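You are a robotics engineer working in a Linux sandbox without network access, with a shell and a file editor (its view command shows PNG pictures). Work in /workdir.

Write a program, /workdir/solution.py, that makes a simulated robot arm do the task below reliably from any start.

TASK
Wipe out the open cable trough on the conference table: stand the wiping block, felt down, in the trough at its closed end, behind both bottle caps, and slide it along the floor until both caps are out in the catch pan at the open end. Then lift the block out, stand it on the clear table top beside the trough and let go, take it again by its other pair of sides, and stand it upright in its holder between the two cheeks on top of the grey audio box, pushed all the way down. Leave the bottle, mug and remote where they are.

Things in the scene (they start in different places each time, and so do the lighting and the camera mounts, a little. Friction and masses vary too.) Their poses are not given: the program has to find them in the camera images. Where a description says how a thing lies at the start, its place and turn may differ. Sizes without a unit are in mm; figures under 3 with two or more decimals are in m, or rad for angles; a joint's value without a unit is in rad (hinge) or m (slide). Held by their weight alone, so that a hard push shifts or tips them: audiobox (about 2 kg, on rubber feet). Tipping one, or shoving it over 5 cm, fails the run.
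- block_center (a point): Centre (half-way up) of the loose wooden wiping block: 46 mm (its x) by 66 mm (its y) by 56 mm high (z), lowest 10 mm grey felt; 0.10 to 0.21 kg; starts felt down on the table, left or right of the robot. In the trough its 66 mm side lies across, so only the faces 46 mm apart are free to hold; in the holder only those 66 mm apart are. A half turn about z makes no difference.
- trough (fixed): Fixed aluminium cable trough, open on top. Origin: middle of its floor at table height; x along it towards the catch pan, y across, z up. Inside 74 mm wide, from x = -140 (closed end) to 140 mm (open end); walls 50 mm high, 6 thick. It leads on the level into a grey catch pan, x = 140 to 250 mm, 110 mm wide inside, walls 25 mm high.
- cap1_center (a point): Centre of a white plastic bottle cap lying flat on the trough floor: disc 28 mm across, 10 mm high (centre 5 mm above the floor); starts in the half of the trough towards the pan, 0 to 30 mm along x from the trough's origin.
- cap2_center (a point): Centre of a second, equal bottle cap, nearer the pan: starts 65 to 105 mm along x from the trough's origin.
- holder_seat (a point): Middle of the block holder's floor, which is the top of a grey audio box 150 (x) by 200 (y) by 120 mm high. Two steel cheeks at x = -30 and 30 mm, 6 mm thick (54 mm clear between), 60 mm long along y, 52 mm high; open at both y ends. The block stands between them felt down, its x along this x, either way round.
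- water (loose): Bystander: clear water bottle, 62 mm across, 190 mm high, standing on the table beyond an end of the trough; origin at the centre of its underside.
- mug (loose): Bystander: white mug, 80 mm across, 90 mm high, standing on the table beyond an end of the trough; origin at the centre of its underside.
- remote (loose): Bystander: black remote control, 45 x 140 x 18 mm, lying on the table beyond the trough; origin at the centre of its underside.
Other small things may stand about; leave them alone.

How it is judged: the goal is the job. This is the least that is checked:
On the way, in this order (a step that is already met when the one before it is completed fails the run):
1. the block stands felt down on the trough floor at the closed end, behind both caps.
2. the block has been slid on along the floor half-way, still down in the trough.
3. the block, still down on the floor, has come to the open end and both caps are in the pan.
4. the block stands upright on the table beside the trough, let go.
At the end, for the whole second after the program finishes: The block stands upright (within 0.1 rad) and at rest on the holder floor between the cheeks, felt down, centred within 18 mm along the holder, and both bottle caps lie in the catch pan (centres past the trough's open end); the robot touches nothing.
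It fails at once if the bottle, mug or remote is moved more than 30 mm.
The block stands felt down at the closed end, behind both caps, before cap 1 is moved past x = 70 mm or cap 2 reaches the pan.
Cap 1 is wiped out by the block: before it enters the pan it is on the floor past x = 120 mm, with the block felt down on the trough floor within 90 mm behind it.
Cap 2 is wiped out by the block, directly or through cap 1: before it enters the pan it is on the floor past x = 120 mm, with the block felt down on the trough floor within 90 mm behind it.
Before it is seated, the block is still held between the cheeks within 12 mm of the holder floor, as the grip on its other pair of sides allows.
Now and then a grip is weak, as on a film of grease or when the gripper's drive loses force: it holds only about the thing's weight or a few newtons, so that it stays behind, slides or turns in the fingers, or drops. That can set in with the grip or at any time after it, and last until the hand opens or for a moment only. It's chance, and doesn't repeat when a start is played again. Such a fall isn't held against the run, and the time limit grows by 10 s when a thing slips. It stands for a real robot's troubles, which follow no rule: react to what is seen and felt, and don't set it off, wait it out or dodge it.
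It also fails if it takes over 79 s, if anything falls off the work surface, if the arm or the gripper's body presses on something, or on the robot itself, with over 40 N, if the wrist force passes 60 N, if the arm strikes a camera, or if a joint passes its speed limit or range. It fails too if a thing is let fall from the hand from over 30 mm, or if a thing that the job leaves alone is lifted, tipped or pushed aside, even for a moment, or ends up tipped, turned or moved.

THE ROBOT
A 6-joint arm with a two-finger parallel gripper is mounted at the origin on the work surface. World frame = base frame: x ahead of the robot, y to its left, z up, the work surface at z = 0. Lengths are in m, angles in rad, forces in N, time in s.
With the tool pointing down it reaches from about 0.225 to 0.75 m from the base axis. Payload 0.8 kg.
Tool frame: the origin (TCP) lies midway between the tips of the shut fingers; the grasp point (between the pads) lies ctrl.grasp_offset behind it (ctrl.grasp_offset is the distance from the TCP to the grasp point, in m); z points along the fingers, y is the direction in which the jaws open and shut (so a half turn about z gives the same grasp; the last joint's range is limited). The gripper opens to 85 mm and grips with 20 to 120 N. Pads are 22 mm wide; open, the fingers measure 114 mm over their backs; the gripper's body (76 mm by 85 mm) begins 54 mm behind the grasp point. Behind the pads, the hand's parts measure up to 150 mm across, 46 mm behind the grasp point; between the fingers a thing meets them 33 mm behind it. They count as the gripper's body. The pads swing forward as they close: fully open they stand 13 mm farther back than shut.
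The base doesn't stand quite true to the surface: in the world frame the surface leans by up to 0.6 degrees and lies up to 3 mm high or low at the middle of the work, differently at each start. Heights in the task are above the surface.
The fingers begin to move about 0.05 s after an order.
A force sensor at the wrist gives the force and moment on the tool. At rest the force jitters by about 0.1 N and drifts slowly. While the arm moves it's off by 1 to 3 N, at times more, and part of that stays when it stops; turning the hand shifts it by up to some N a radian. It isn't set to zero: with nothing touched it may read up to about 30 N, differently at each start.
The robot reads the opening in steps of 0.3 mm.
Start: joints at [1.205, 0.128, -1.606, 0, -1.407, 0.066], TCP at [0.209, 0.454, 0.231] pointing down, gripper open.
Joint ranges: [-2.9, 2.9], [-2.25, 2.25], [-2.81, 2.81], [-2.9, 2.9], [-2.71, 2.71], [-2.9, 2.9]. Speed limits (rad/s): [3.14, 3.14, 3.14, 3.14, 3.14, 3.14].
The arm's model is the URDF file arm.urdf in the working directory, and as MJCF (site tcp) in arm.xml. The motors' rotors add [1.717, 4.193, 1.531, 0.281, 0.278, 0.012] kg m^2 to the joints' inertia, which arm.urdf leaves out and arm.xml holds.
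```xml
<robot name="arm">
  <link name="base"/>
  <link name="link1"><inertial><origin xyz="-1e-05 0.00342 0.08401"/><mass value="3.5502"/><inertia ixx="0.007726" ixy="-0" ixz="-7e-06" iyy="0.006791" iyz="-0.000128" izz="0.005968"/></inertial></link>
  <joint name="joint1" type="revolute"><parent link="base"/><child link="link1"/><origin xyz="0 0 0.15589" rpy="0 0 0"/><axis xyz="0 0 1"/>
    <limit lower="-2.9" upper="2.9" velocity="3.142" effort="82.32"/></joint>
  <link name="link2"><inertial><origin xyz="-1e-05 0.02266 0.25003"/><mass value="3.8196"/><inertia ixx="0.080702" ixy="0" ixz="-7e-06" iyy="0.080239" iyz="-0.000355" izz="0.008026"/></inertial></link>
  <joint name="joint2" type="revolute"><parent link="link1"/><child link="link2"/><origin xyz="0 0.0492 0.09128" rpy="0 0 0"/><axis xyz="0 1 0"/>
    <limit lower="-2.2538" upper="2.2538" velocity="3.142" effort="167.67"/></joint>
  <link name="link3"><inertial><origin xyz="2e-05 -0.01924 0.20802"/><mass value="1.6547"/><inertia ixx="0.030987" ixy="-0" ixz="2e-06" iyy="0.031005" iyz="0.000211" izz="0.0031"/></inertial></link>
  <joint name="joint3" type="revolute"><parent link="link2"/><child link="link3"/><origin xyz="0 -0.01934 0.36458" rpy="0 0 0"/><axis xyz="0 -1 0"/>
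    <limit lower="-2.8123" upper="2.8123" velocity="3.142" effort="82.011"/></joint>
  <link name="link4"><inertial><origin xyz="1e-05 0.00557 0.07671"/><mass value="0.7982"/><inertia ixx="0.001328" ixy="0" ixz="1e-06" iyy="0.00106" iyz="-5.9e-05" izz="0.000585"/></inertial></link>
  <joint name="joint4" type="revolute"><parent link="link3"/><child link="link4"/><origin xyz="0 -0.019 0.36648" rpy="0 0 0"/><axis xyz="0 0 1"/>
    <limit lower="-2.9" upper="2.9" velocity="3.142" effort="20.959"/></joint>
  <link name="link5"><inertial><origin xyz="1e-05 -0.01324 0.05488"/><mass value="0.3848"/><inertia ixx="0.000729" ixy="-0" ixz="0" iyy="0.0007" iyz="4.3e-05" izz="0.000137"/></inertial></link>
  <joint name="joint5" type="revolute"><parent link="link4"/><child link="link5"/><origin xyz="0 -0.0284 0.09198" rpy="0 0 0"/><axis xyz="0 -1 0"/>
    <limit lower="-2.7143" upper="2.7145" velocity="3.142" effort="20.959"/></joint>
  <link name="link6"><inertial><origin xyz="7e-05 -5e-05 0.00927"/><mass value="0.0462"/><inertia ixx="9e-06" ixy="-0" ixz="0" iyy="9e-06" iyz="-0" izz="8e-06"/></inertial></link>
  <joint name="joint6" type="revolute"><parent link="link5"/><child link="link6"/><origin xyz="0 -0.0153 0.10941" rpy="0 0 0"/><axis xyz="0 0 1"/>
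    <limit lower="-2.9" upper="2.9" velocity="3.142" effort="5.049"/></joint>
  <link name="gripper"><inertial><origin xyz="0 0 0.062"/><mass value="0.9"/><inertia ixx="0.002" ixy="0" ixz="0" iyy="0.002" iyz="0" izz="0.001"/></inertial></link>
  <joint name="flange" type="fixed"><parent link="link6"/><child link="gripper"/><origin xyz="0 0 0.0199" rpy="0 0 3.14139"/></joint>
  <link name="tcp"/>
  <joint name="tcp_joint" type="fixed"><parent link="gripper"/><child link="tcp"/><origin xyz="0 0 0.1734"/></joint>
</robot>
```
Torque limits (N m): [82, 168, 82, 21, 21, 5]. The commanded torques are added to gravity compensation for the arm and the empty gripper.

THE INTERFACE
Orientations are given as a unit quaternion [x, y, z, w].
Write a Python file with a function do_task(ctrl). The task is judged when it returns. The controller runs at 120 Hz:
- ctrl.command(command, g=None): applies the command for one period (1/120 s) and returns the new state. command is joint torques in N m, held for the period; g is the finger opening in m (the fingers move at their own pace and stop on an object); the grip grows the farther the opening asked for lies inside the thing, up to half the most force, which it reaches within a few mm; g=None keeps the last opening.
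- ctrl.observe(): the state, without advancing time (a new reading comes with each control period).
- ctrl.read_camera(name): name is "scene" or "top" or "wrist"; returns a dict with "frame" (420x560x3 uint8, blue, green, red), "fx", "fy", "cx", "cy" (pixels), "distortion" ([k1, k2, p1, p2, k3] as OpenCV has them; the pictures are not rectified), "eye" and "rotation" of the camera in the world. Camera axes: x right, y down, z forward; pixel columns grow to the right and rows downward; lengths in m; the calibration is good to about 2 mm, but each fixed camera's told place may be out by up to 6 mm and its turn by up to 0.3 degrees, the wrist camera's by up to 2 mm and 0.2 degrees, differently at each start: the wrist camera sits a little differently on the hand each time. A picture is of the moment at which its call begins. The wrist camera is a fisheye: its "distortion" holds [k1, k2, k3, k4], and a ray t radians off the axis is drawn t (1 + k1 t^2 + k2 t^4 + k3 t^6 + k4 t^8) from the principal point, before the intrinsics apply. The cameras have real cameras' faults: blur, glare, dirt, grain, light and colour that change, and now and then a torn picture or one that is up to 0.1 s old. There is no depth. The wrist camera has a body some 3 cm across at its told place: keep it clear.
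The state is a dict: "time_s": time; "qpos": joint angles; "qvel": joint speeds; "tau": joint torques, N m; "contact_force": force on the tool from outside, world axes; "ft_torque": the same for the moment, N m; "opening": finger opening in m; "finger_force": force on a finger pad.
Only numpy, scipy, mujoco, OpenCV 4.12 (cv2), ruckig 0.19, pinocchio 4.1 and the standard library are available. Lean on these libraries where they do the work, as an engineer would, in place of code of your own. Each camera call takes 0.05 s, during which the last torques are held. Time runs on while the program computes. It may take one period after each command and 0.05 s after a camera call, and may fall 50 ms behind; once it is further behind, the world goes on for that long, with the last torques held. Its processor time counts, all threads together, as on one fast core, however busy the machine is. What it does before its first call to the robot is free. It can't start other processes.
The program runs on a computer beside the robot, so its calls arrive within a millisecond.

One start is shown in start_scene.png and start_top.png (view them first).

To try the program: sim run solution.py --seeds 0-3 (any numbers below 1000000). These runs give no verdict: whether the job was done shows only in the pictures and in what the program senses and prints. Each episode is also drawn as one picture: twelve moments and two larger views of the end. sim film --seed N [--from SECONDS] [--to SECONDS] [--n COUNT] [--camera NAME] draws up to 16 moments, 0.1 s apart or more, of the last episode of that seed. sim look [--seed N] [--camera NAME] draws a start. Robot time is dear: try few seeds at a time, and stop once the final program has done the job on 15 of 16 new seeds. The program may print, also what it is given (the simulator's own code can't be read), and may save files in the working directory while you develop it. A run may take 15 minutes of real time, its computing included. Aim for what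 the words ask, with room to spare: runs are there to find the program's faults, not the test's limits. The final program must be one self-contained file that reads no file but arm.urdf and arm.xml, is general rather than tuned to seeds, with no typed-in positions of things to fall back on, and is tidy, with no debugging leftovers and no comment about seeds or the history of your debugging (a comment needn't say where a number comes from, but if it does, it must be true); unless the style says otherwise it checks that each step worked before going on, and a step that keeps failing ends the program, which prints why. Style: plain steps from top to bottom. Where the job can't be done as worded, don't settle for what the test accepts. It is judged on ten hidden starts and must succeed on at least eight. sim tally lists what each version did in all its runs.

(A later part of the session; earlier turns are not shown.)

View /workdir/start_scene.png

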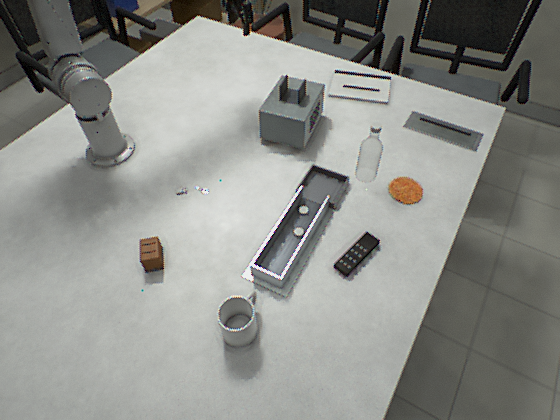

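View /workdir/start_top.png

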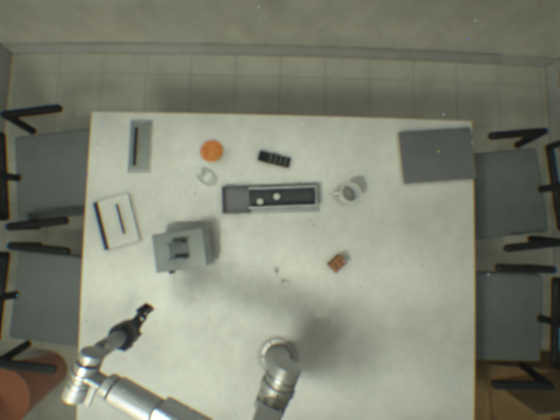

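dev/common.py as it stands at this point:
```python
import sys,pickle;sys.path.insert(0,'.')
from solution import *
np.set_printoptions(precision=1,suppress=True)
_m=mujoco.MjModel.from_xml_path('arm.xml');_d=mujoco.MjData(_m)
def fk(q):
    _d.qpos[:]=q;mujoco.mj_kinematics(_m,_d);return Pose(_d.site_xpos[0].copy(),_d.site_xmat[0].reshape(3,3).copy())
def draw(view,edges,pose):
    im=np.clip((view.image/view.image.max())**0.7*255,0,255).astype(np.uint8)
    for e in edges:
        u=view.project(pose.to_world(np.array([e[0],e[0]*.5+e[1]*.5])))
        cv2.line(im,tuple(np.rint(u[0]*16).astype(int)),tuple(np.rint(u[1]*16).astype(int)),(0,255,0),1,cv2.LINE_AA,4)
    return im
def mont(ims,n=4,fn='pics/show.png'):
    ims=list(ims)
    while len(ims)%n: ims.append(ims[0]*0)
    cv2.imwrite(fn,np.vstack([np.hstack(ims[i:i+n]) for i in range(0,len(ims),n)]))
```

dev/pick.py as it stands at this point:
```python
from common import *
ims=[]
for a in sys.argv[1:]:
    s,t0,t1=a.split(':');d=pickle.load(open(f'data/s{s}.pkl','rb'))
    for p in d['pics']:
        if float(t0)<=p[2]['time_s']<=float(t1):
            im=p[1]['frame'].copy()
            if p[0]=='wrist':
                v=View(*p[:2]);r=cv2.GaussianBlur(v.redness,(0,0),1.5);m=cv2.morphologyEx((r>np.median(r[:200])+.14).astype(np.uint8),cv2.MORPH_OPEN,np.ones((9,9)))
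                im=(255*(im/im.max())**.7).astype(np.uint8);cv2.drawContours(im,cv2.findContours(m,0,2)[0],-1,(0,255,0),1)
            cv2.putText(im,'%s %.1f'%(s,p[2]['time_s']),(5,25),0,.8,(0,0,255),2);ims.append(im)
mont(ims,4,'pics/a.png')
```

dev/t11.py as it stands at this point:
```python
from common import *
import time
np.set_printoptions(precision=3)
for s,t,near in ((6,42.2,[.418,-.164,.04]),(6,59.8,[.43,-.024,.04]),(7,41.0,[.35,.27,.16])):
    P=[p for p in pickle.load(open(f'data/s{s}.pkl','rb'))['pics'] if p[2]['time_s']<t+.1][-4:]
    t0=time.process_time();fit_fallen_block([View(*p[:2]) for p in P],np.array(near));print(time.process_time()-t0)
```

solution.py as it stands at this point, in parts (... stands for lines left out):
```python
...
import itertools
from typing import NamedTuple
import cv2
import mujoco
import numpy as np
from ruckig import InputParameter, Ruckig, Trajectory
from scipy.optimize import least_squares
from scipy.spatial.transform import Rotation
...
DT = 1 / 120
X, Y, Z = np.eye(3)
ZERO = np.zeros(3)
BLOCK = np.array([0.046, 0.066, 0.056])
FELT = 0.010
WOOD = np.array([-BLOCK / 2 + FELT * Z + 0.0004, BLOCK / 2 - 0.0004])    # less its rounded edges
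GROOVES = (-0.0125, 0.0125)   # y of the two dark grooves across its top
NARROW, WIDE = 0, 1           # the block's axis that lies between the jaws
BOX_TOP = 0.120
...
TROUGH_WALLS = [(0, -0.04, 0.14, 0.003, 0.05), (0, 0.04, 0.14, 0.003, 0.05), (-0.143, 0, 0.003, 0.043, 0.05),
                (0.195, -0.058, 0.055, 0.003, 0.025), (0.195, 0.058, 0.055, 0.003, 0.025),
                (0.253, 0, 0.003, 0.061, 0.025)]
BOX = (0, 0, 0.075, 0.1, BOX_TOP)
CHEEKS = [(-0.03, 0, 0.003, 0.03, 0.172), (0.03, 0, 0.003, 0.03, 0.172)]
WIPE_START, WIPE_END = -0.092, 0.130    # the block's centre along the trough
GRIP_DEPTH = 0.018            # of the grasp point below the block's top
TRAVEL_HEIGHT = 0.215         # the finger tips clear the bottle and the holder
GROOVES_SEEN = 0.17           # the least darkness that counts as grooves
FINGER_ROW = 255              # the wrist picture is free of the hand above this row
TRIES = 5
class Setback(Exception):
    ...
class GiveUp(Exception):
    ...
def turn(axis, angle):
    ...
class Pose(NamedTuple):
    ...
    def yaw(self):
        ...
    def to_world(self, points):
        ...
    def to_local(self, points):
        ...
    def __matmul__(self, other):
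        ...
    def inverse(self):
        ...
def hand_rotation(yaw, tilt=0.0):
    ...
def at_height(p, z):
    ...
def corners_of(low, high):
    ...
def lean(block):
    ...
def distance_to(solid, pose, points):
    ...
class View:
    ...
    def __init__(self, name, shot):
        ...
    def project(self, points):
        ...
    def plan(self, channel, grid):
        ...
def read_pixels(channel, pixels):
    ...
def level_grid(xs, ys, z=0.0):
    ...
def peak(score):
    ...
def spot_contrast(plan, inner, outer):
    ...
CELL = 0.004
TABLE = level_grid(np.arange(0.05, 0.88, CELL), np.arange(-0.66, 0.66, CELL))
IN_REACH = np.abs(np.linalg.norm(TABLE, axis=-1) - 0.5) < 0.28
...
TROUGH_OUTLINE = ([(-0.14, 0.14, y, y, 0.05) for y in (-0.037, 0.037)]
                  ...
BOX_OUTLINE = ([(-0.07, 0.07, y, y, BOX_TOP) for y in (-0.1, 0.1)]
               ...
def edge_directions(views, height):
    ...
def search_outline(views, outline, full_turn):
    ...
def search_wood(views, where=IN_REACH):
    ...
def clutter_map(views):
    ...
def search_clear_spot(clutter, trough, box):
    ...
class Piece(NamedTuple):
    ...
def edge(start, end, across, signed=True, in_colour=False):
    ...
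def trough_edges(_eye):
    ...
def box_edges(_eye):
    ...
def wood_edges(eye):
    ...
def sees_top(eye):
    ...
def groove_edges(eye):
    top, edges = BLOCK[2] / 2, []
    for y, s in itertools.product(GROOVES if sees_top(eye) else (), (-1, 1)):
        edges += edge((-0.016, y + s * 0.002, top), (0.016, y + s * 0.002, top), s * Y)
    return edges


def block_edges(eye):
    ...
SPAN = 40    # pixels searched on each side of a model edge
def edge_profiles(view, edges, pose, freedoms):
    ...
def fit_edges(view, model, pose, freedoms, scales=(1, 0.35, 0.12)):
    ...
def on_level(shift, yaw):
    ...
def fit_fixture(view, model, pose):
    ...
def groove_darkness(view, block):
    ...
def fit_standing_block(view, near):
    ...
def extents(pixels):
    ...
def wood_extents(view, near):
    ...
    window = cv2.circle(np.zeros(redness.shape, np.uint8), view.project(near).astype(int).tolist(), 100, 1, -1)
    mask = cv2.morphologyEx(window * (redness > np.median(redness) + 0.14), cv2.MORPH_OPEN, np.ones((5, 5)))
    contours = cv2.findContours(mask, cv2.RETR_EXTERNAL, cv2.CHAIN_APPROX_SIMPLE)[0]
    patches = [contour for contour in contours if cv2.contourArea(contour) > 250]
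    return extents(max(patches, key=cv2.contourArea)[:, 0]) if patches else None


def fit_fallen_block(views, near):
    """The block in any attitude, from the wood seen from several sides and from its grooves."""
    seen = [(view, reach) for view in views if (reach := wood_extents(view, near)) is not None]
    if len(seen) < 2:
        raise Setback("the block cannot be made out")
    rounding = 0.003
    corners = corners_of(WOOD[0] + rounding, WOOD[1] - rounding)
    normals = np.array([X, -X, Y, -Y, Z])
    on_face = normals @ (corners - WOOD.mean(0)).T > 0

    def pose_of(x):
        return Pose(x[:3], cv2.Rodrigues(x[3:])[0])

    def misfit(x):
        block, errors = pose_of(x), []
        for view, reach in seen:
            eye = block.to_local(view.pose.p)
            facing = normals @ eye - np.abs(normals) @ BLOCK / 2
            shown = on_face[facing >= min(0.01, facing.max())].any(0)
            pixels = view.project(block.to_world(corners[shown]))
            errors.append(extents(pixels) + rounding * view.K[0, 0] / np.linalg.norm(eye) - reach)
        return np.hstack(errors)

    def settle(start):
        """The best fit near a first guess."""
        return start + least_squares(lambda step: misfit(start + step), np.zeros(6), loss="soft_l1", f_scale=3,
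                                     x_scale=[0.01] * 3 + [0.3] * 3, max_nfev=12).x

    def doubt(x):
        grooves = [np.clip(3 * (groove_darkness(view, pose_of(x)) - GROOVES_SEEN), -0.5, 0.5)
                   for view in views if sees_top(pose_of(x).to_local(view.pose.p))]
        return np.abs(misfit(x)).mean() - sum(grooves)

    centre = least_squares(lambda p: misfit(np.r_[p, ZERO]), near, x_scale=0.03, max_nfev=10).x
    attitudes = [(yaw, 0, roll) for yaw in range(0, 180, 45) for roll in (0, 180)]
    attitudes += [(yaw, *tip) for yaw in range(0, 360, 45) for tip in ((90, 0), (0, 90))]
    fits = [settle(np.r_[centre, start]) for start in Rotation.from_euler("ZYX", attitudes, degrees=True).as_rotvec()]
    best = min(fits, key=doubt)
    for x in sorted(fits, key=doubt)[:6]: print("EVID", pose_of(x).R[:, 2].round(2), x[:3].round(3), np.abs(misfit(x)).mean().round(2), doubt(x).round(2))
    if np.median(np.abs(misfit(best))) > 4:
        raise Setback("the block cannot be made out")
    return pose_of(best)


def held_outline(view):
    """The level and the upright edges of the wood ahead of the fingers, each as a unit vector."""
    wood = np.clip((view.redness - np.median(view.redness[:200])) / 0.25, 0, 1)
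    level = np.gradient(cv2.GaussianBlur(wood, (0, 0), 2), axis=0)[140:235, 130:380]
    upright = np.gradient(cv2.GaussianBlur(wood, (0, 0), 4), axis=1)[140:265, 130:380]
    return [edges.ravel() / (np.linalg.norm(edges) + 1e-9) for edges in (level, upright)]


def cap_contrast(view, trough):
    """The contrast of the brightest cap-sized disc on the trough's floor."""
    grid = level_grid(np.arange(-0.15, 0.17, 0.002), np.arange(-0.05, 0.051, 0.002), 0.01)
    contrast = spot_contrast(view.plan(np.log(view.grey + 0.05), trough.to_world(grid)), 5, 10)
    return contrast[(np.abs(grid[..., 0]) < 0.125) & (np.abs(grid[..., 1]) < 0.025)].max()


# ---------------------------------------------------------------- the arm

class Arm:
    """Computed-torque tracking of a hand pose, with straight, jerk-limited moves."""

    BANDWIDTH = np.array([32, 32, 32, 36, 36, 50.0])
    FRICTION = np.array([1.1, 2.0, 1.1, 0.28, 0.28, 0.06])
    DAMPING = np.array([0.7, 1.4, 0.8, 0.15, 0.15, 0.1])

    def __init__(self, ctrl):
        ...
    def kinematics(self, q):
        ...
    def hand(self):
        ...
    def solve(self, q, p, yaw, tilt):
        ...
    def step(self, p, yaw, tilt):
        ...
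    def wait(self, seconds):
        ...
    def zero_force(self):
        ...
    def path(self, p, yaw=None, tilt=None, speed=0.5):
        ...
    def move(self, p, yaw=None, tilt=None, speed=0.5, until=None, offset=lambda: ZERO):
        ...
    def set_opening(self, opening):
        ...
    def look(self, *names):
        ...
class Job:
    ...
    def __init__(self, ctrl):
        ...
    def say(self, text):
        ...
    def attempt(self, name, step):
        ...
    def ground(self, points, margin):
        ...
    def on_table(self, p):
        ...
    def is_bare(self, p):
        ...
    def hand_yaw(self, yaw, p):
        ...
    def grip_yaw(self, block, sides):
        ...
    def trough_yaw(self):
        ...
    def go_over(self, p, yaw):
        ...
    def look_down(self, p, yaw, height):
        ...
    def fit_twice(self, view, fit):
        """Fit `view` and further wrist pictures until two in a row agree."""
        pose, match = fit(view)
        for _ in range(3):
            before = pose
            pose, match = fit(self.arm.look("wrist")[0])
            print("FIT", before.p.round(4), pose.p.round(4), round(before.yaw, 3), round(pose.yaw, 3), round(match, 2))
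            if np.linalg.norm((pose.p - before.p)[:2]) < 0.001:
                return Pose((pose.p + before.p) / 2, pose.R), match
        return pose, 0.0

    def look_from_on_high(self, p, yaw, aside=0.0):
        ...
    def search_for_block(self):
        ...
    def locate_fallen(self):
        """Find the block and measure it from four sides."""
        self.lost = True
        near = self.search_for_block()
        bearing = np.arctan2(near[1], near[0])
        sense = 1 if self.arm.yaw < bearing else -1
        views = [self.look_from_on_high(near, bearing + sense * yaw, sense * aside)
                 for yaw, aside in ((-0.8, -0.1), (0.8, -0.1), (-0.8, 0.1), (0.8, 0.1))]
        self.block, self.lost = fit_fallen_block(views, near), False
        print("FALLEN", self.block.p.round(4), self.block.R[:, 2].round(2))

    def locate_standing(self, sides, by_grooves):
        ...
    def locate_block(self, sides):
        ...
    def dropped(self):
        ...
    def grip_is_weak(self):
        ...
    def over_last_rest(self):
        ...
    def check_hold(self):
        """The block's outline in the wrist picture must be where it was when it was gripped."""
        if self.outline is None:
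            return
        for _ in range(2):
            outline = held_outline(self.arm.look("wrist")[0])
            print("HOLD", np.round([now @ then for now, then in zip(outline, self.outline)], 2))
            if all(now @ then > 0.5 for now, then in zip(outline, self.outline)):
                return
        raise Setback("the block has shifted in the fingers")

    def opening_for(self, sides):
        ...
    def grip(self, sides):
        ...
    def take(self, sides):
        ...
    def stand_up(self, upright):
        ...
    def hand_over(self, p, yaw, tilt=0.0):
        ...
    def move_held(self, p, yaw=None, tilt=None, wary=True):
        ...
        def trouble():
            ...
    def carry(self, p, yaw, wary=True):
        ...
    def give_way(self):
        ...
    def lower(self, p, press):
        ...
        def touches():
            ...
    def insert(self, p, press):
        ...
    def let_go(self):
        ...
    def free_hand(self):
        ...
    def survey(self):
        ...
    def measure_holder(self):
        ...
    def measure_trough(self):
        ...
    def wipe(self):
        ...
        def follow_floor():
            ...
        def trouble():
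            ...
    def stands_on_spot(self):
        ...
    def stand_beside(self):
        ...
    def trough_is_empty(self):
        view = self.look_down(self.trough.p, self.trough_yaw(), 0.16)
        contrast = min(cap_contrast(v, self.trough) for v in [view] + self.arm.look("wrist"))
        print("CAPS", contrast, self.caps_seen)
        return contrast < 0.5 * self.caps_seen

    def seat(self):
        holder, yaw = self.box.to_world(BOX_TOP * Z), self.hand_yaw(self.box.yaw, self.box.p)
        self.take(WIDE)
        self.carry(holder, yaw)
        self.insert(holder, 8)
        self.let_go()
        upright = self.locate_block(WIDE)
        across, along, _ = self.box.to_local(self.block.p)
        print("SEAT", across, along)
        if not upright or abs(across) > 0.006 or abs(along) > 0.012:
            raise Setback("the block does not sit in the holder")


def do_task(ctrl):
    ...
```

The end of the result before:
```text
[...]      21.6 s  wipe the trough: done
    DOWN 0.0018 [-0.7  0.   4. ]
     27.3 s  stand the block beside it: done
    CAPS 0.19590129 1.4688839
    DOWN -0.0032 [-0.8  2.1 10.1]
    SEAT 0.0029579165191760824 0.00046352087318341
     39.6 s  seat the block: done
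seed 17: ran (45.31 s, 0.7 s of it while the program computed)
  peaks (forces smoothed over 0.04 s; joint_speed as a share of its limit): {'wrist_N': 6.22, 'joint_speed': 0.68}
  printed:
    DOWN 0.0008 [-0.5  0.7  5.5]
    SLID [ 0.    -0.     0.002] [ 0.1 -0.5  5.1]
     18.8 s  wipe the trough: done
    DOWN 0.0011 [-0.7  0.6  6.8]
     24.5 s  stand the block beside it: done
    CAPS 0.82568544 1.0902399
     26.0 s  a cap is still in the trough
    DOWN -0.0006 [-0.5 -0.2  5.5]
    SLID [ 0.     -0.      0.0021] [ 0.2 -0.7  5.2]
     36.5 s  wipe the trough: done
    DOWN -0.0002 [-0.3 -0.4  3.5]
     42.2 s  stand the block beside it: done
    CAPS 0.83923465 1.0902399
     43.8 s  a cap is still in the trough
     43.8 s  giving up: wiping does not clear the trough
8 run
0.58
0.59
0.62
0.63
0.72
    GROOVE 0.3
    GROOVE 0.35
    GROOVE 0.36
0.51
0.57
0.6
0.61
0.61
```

```bash
cd /workdir; sed -n '/seed 12/,/seed 13/p' dev/last.txt | grep -E "FIT|GROOVE" | tail -14; grep -B30 -E "HOLD.*0\.(5[0-9]|6[0-4])" dev/last.txt | grep -E "seed|HOLD.*0\.(5|6[0-4])"; python dev/pick.py 15:27:27.2 17:25.9:26.1 11:26.2:26.6 12:38:39.5; cat > dev/t12.py <<'E'
from common import *
ims=[]
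for s,t in ((15,27.1),(17,26),(11,26.4)):
    P=pickle.load(open(f'data/s{s}.pkl','rb'))['pics']
    vs=[View(*p[:2]) for p in P[:2]];tr=search_outline(vs,TROUGH_OUTLINE,2*np.pi)[0];tr=fit_fixture(View(*P[4][:2]),trough_edges,tr)[0]
    for v in (View(*P[4][:2]),View(*min(P,key=lambda p:abs(p[2]['time_s']-t))[:2])):
        grid=level_grid(np.arange(-.15,.26,.002),np.arange(-.05,.051,.002),.01)
        pl=v.plan(np.log(v.grey+.05),tr.to_world(grid));c=spot_contrast(pl,5,10)
        ims.append(cv2.resize(np.hstack([np.clip((pl.T+1.5)*120,0,255),np.clip(c.T*200,0,255)]).astype(np.uint8),None,fx=3,fy=3))
mont(ims,1)
E
python dev/t12.py
```

View /workdir/pics/a.png

View /workdir/pics/show.png

```text
    FIT [ 0.5045 -0.298   0.1499] [ 0.5063 -0.2975  0.1499] -0.028 -0.03 0.63
    FIT [ 0.5063 -0.2975  0.1499] [ 0.5047 -0.298   0.1499] -0.03 -0.025 0.67
    FIT [ 0.5047 -0.298   0.1499] [ 0.5058 -0.2977  0.1499] -0.025 -0.028 0.61
    GROOVE 0.45
    FIT [ 0.5047 -0.2982  0.1499] [ 0.5045 -0.298   0.1499] -0.029 -0.028 0.67
    GROOVE 0.47
    FIT [ 0.5067 -0.2974  0.1499] [ 0.5051 -0.2978  0.1499] -0.027 -0.025 0.68
    FIT [ 0.5051 -0.2978  0.1499] [ 0.5063 -0.2975  0.1499] -0.025 -0.027 0.62
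    FIT [ 0.5063 -0.2975  0.1499] [ 0.5051 -0.298   0.1499] -0.027 -0.025 0.65
    GROOVE 0.5
    FIT [ 0.5049 -0.2979  0.1499] [ 0.5067 -0.2975  0.1499] -0.025 -0.025 0.62
    FIT [ 0.5067 -0.2975  0.1499] [ 0.5052 -0.2979  0.1499] -0.025 -0.022 0.67
    FIT [ 0.5052 -0.2979  0.1499] [ 0.5048 -0.2981  0.1499] -0.022 -0.026 0.64
    GROOVE 0.44
seed 15: ran (52.33 s, 0.73 s of it while the program computed)
    HOLD [0.63 0.78]
    HOLD [0.62 0.79]
seed 17: ran (45.31 s, 0.7 s of it while the program computed)
    HOLD [0.58 0.8 ]
    HOLD [0.59 0.8 ]
```

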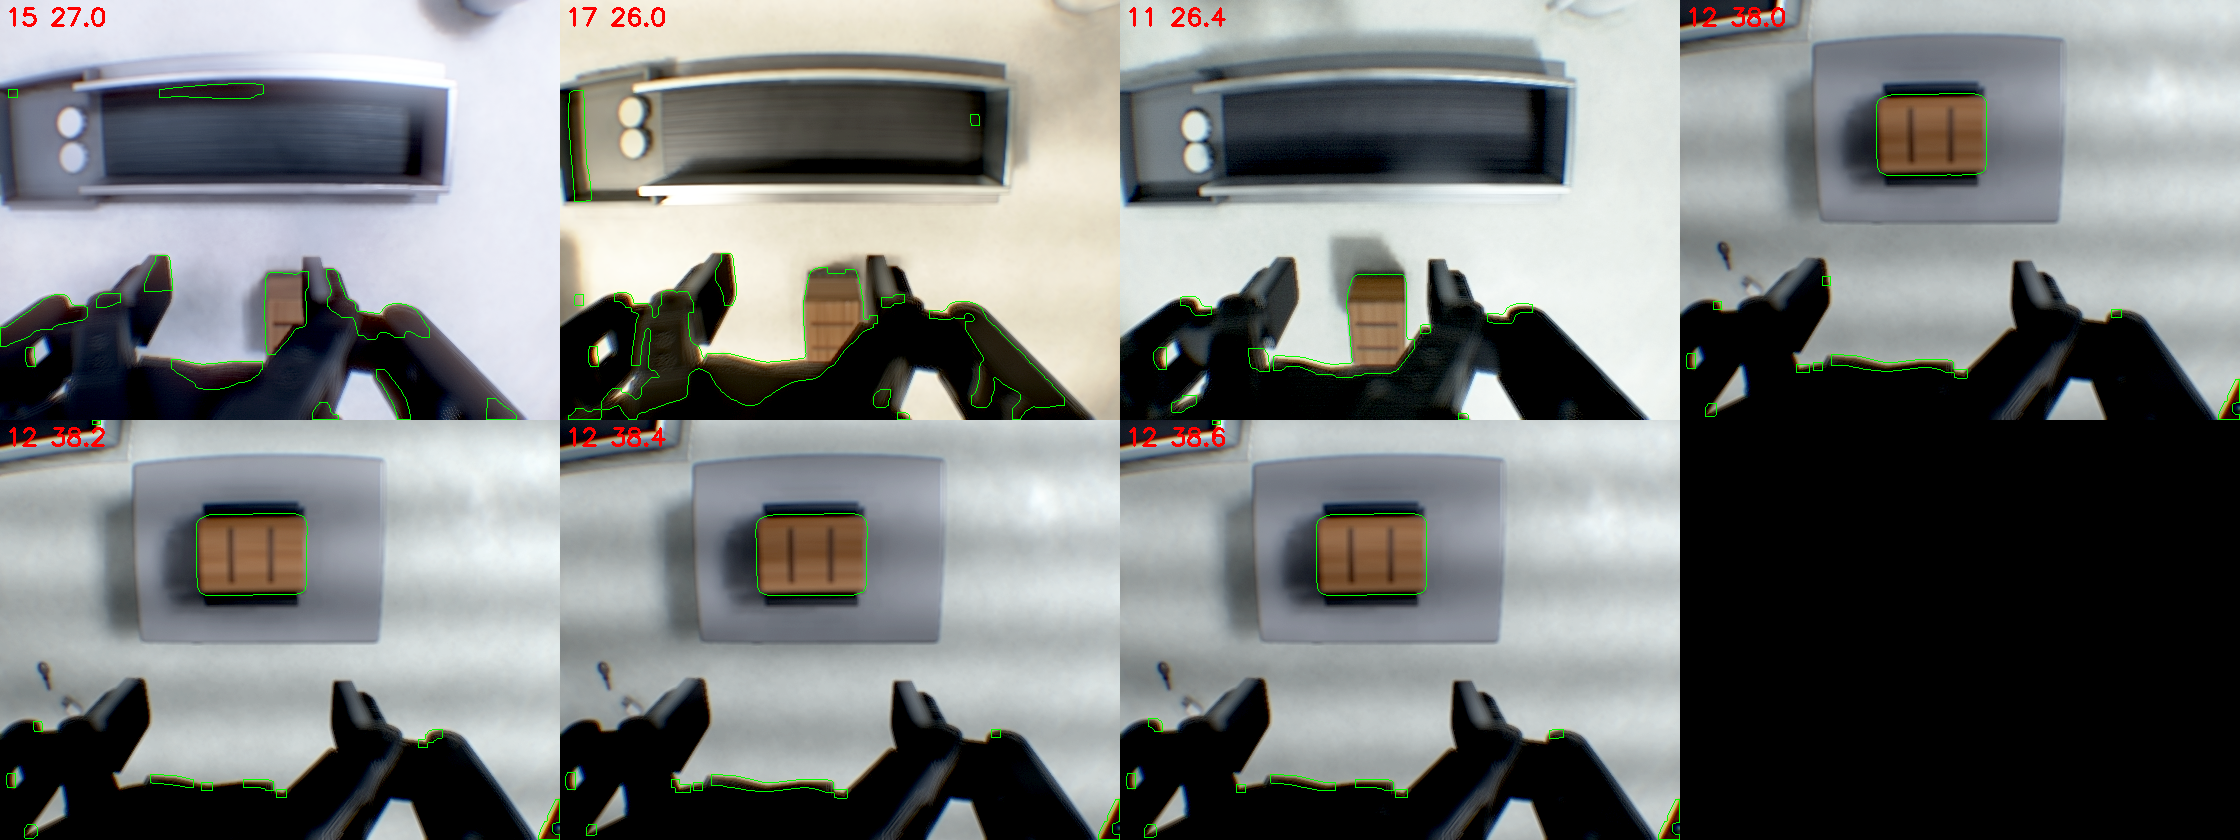

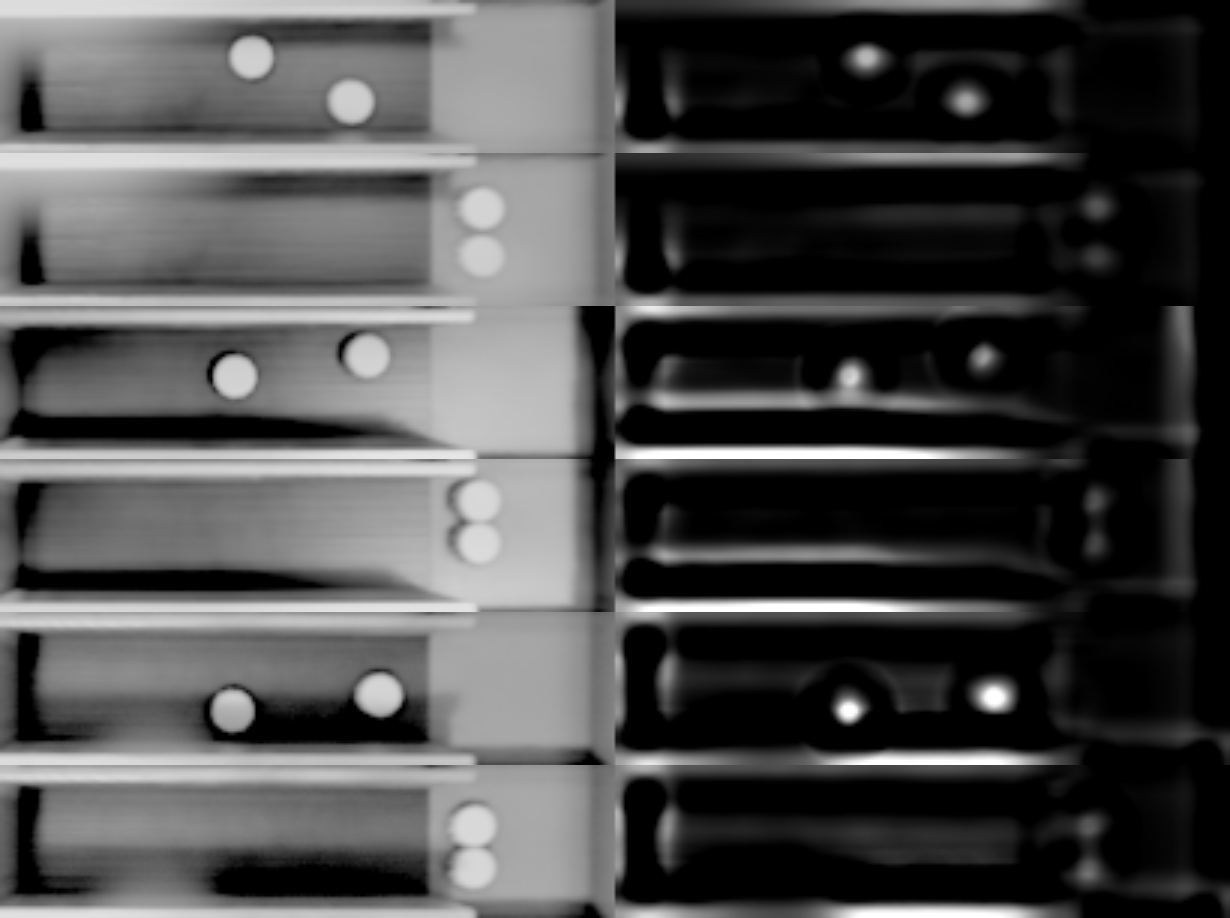

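```bash
cd /workdir; python - <<'E'
s=open('solution.py').read()
def rep(a,b):
    global s
    assert s.count(a)==1,a
    s=s.replace(a,b)
def cut(a,b,new):
    global s
    i=s.index(a);j=s.index(b,i);s=s[:i]+new+s[j:]
cut('def cap_contrast','# ---------------------------------------------------------------- the arm','''def cap_contrast(view, trough):
    """By how much the brightest cap-sized disc on the trough's floor outshines most of its rim."""
    grid = level_grid(np.arange(-0.15, 0.17, 0.002), np.arange(-0.05, 0.051, 0.002), 0.01)
    plan = view.plan(view.grey, trough.to_world(grid))
    darkest_within = cv2.erode(plan, cv2.getStructuringElement(cv2.MORPH_ELLIPSE, (9, 9)))
    around = [np.roll(plan, (round(9 * np.cos(a)), round(9 * np.sin(a))), (0, 1)) for a in np.arange(16) * np.pi / 8]
    contrast = darkest_within - np.percentile(around, 65, axis=0)
    return contrast[(np.abs(grid[..., 0] - 0.005) < 0.13) & (np.abs(grid[..., 1]) < 0.025)].max()


''')
rep("return contrast < 0.5 * self.caps_seen","return contrast < 0.4 * self.caps_seen")
rep("(-0.016, y + s * 0.002, top), (0.016, y + s * 0.002, top), s * Y)\n","""(-0.016, y + s * 0.002, top), (0.016, y + s * 0.002, top), s * Y)
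        edges += 2 * [Piece((s * 0.018, y - 0.0015, top), (s * 0.018, y + 0.0015, top), s * X, True, False)]
""")
rep("(pose.p - before.p)[:2]) < 0.001","(pose.p - before.p)[:2]) < 0.002")
rep("abs(across) > 0.006","abs(across) > 0.01")
rep("now @ then > 0.5","now @ then > 0.4")
rep("def fit_fallen_block(views, near):","def fit_fallen_block(views, near, table):")
rep("fit_fallen_block(views, near), False","fit_fallen_block(views, near, self.trough.p[2]), False")
rep('''        block, errors = pose_of(x), []
''','''        block = pose_of(x)
        sunk = table - (x[2] - np.abs(block.R[2]) @ BLOCK / 2)
        errors = [np.full(8, 2000 * max(sunk - 0.004, 0))]
''')
open('solution.py','w').write(s)
E
sed -i 's/np.array(near))/np.array(near),0.003)/' dev/t11.py; python dev/t11.py
cat > dev/t12.py <<'E'
from common import *
np.set_printoptions(precision=2)
for s in [0,3,4,5,6,7]+list(range(10,18)):
    P=pickle.load(open(f'data/s{s}.pkl','rb'))['pics']
    vs=[View(*p[:2]) for p in P[:2]];tr=search_outline(vs,TROUGH_OUTLINE,2*np.pi)[0];v=View(*P[4][:2]);tr=fit_fixture(v,trough_edges,tr)[0]
    box=fit_fixture(View(*P[2][:2]),box_edges,search_outline(vs,BOX_OUTLINE,np.pi)[0])[0]
    h0=fk(P[4][2]['qpos']).p
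    later=[cap_contrast(View(*p[:2]),tr) for p in P[6:] if np.linalg.norm(fk(p[2]['qpos']).p-h0)<.015]
    o=''
    if fk(P[-1][2]['qpos']).p[2]>.24:
        for p in P[-2:]:
            vv=View(*p[:2]);b,m=fit_standing_block(vv,box.p+.148*Z);o+=' seat %.1f m %.2f'%(((b.p-box.p)@fk(p[2]['qpos']).R[:,0])*1000,m)
    vv=View(*P[6][:2]);h=fk(P[6][2]['qpos']);b,m=fit_standing_block(vv,at_height(h.p+.052*h.R[:,0],tr.p[2]+.028))
    print(s,round(cap_contrast(v,tr),2),np.array(later),o,'table m %.2f'%m,(b.p*1000).round(1))
E
python dev/t12.py
```

```text
EVID [-0.07  0.01 -1.  ] [ 0.383 -0.145  0.029] 2.59 2.59
EVID [ 0.   -0.04 -1.  ] [ 0.38  -0.144  0.027] 5.05 5.05
EVID [-0.06  0.07 -1.  ] [ 0.386 -0.152  0.03 ] 6.47 6.47
EVID [0.05 1.   0.  ] [ 0.383 -0.151  0.023] 13.19 13.19
EVID [0.15 0.99 0.  ] [ 0.387 -0.15   0.032] 13.51 13.51
EVID [-0.07 -1.   -0.  ] [ 0.384 -0.141  0.021] 13.2 13.7
0.21167755899999996
EVID [ 0.21 -0.98 -0.02] [ 0.426 -0.015  0.039] 0.94 0.94
EVID [ 0.21 -0.98 -0.02] [ 0.426 -0.015  0.039] 0.94 0.94
EVID [-0.22  0.97 -0.04] [ 0.429 -0.026  0.04 ] 1.7 1.7
EVID [-0.22  0.97 -0.05] [ 0.429 -0.026  0.04 ] 1.73 1.73
EVID [0.97 0.23 0.03] [ 0.423 -0.022  0.04 ] 1.73 2.15
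EVID [0.97 0.23 0.03] [ 0.423 -0.022  0.04 ] 1.73 2.15
0.26659924299999993
EVID [-0.49 -0.87 -0.03] [0.355 0.269 0.147] 1.65 1.15
EVID [-0.49 -0.87 -0.03] [0.355 0.269 0.147] 1.65 1.15
EVID [ 0.48  0.87 -0.15] [0.349 0.259 0.149] 2.06 2.06
EVID [ 0.48  0.87 -0.15] [0.349 0.259 0.149] 2.06 2.06
EVID [ 0.51  0.86 -0.09] [0.349 0.259 0.148] 2.11 2.11
EVID [0.01 0.14 0.99] [0.352 0.263 0.143] 2.1 4.1
0.30345829699999993
0 0.44 [0.03 0.04]  seat 0.9 m 0.48 seat 0.9 m 0.48 table m 0.68 [517.8 349.2  30.4]
3 0.75 [0.03 0.03]  seat -1.6 m 0.45 seat -1.6 m 0.46 table m 0.68 [ 454.1 -340.6   25.1]
4 0.84 []  seat 2.3 m 0.52 seat 2.3 m 0.52 table m 0.67 [ 423.3 -315.5   29. ]
5 1.05 [0.05 0.05 0.04 0.04]  table m 0.72 [323.2 374.8  23.4]
6 0.77 [0.06 0.03]  seat 2.5 m 0.56 seat 2.0 m 0.57 table m 0.59 [485.4 296.5  31.5]
7 0.72 [0.05 0.04]  seat -2.0 m 0.51 seat -2.0 m 0.51 table m 0.65 [ 346.2 -316.2   30.7]
10 0.81 [0.06 0.06]  seat 2.2 m 0.49 seat 2.3 m 0.49 table m 0.68 [ 430.5 -184.8   27.3]
11 0.75 [0.06 0.07]  seat 2.4 m 0.54 seat 2.2 m 0.55 table m 0.61 [ 305.6 -358.3   24.1]
12 0.99 [0.07 0.04]  seat 0.5 m 0.51 seat 1.5 m 0.50 table m 0.68 [493.6 319.2  28.7]
13 0.64 [0.01 0.01]  seat 2.8 m 0.44 seat 2.8 m 0.44 table m 0.62 [381.9 336.8  25.3]
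14 0.77 [0.02 0.02]  seat 0.2 m 0.49 seat 0.2 m 0.49 table m 0.66 [ 476.7 -217.5   27.1]
15 0.65 [0.02 0.02 0.02 0.02]  table m 0.69 [ 365.8 -318.3   24.1]
16 0.89 [0.07 0.06]  seat -1.0 m 0.50 seat -1.1 m 0.48 table m 0.67 [507.2 334.1  30.5]
17 0.76 [0.08 0.05 0.04 0.06]  table m 0.62 [ 359.6 -244.6   28.3]
```

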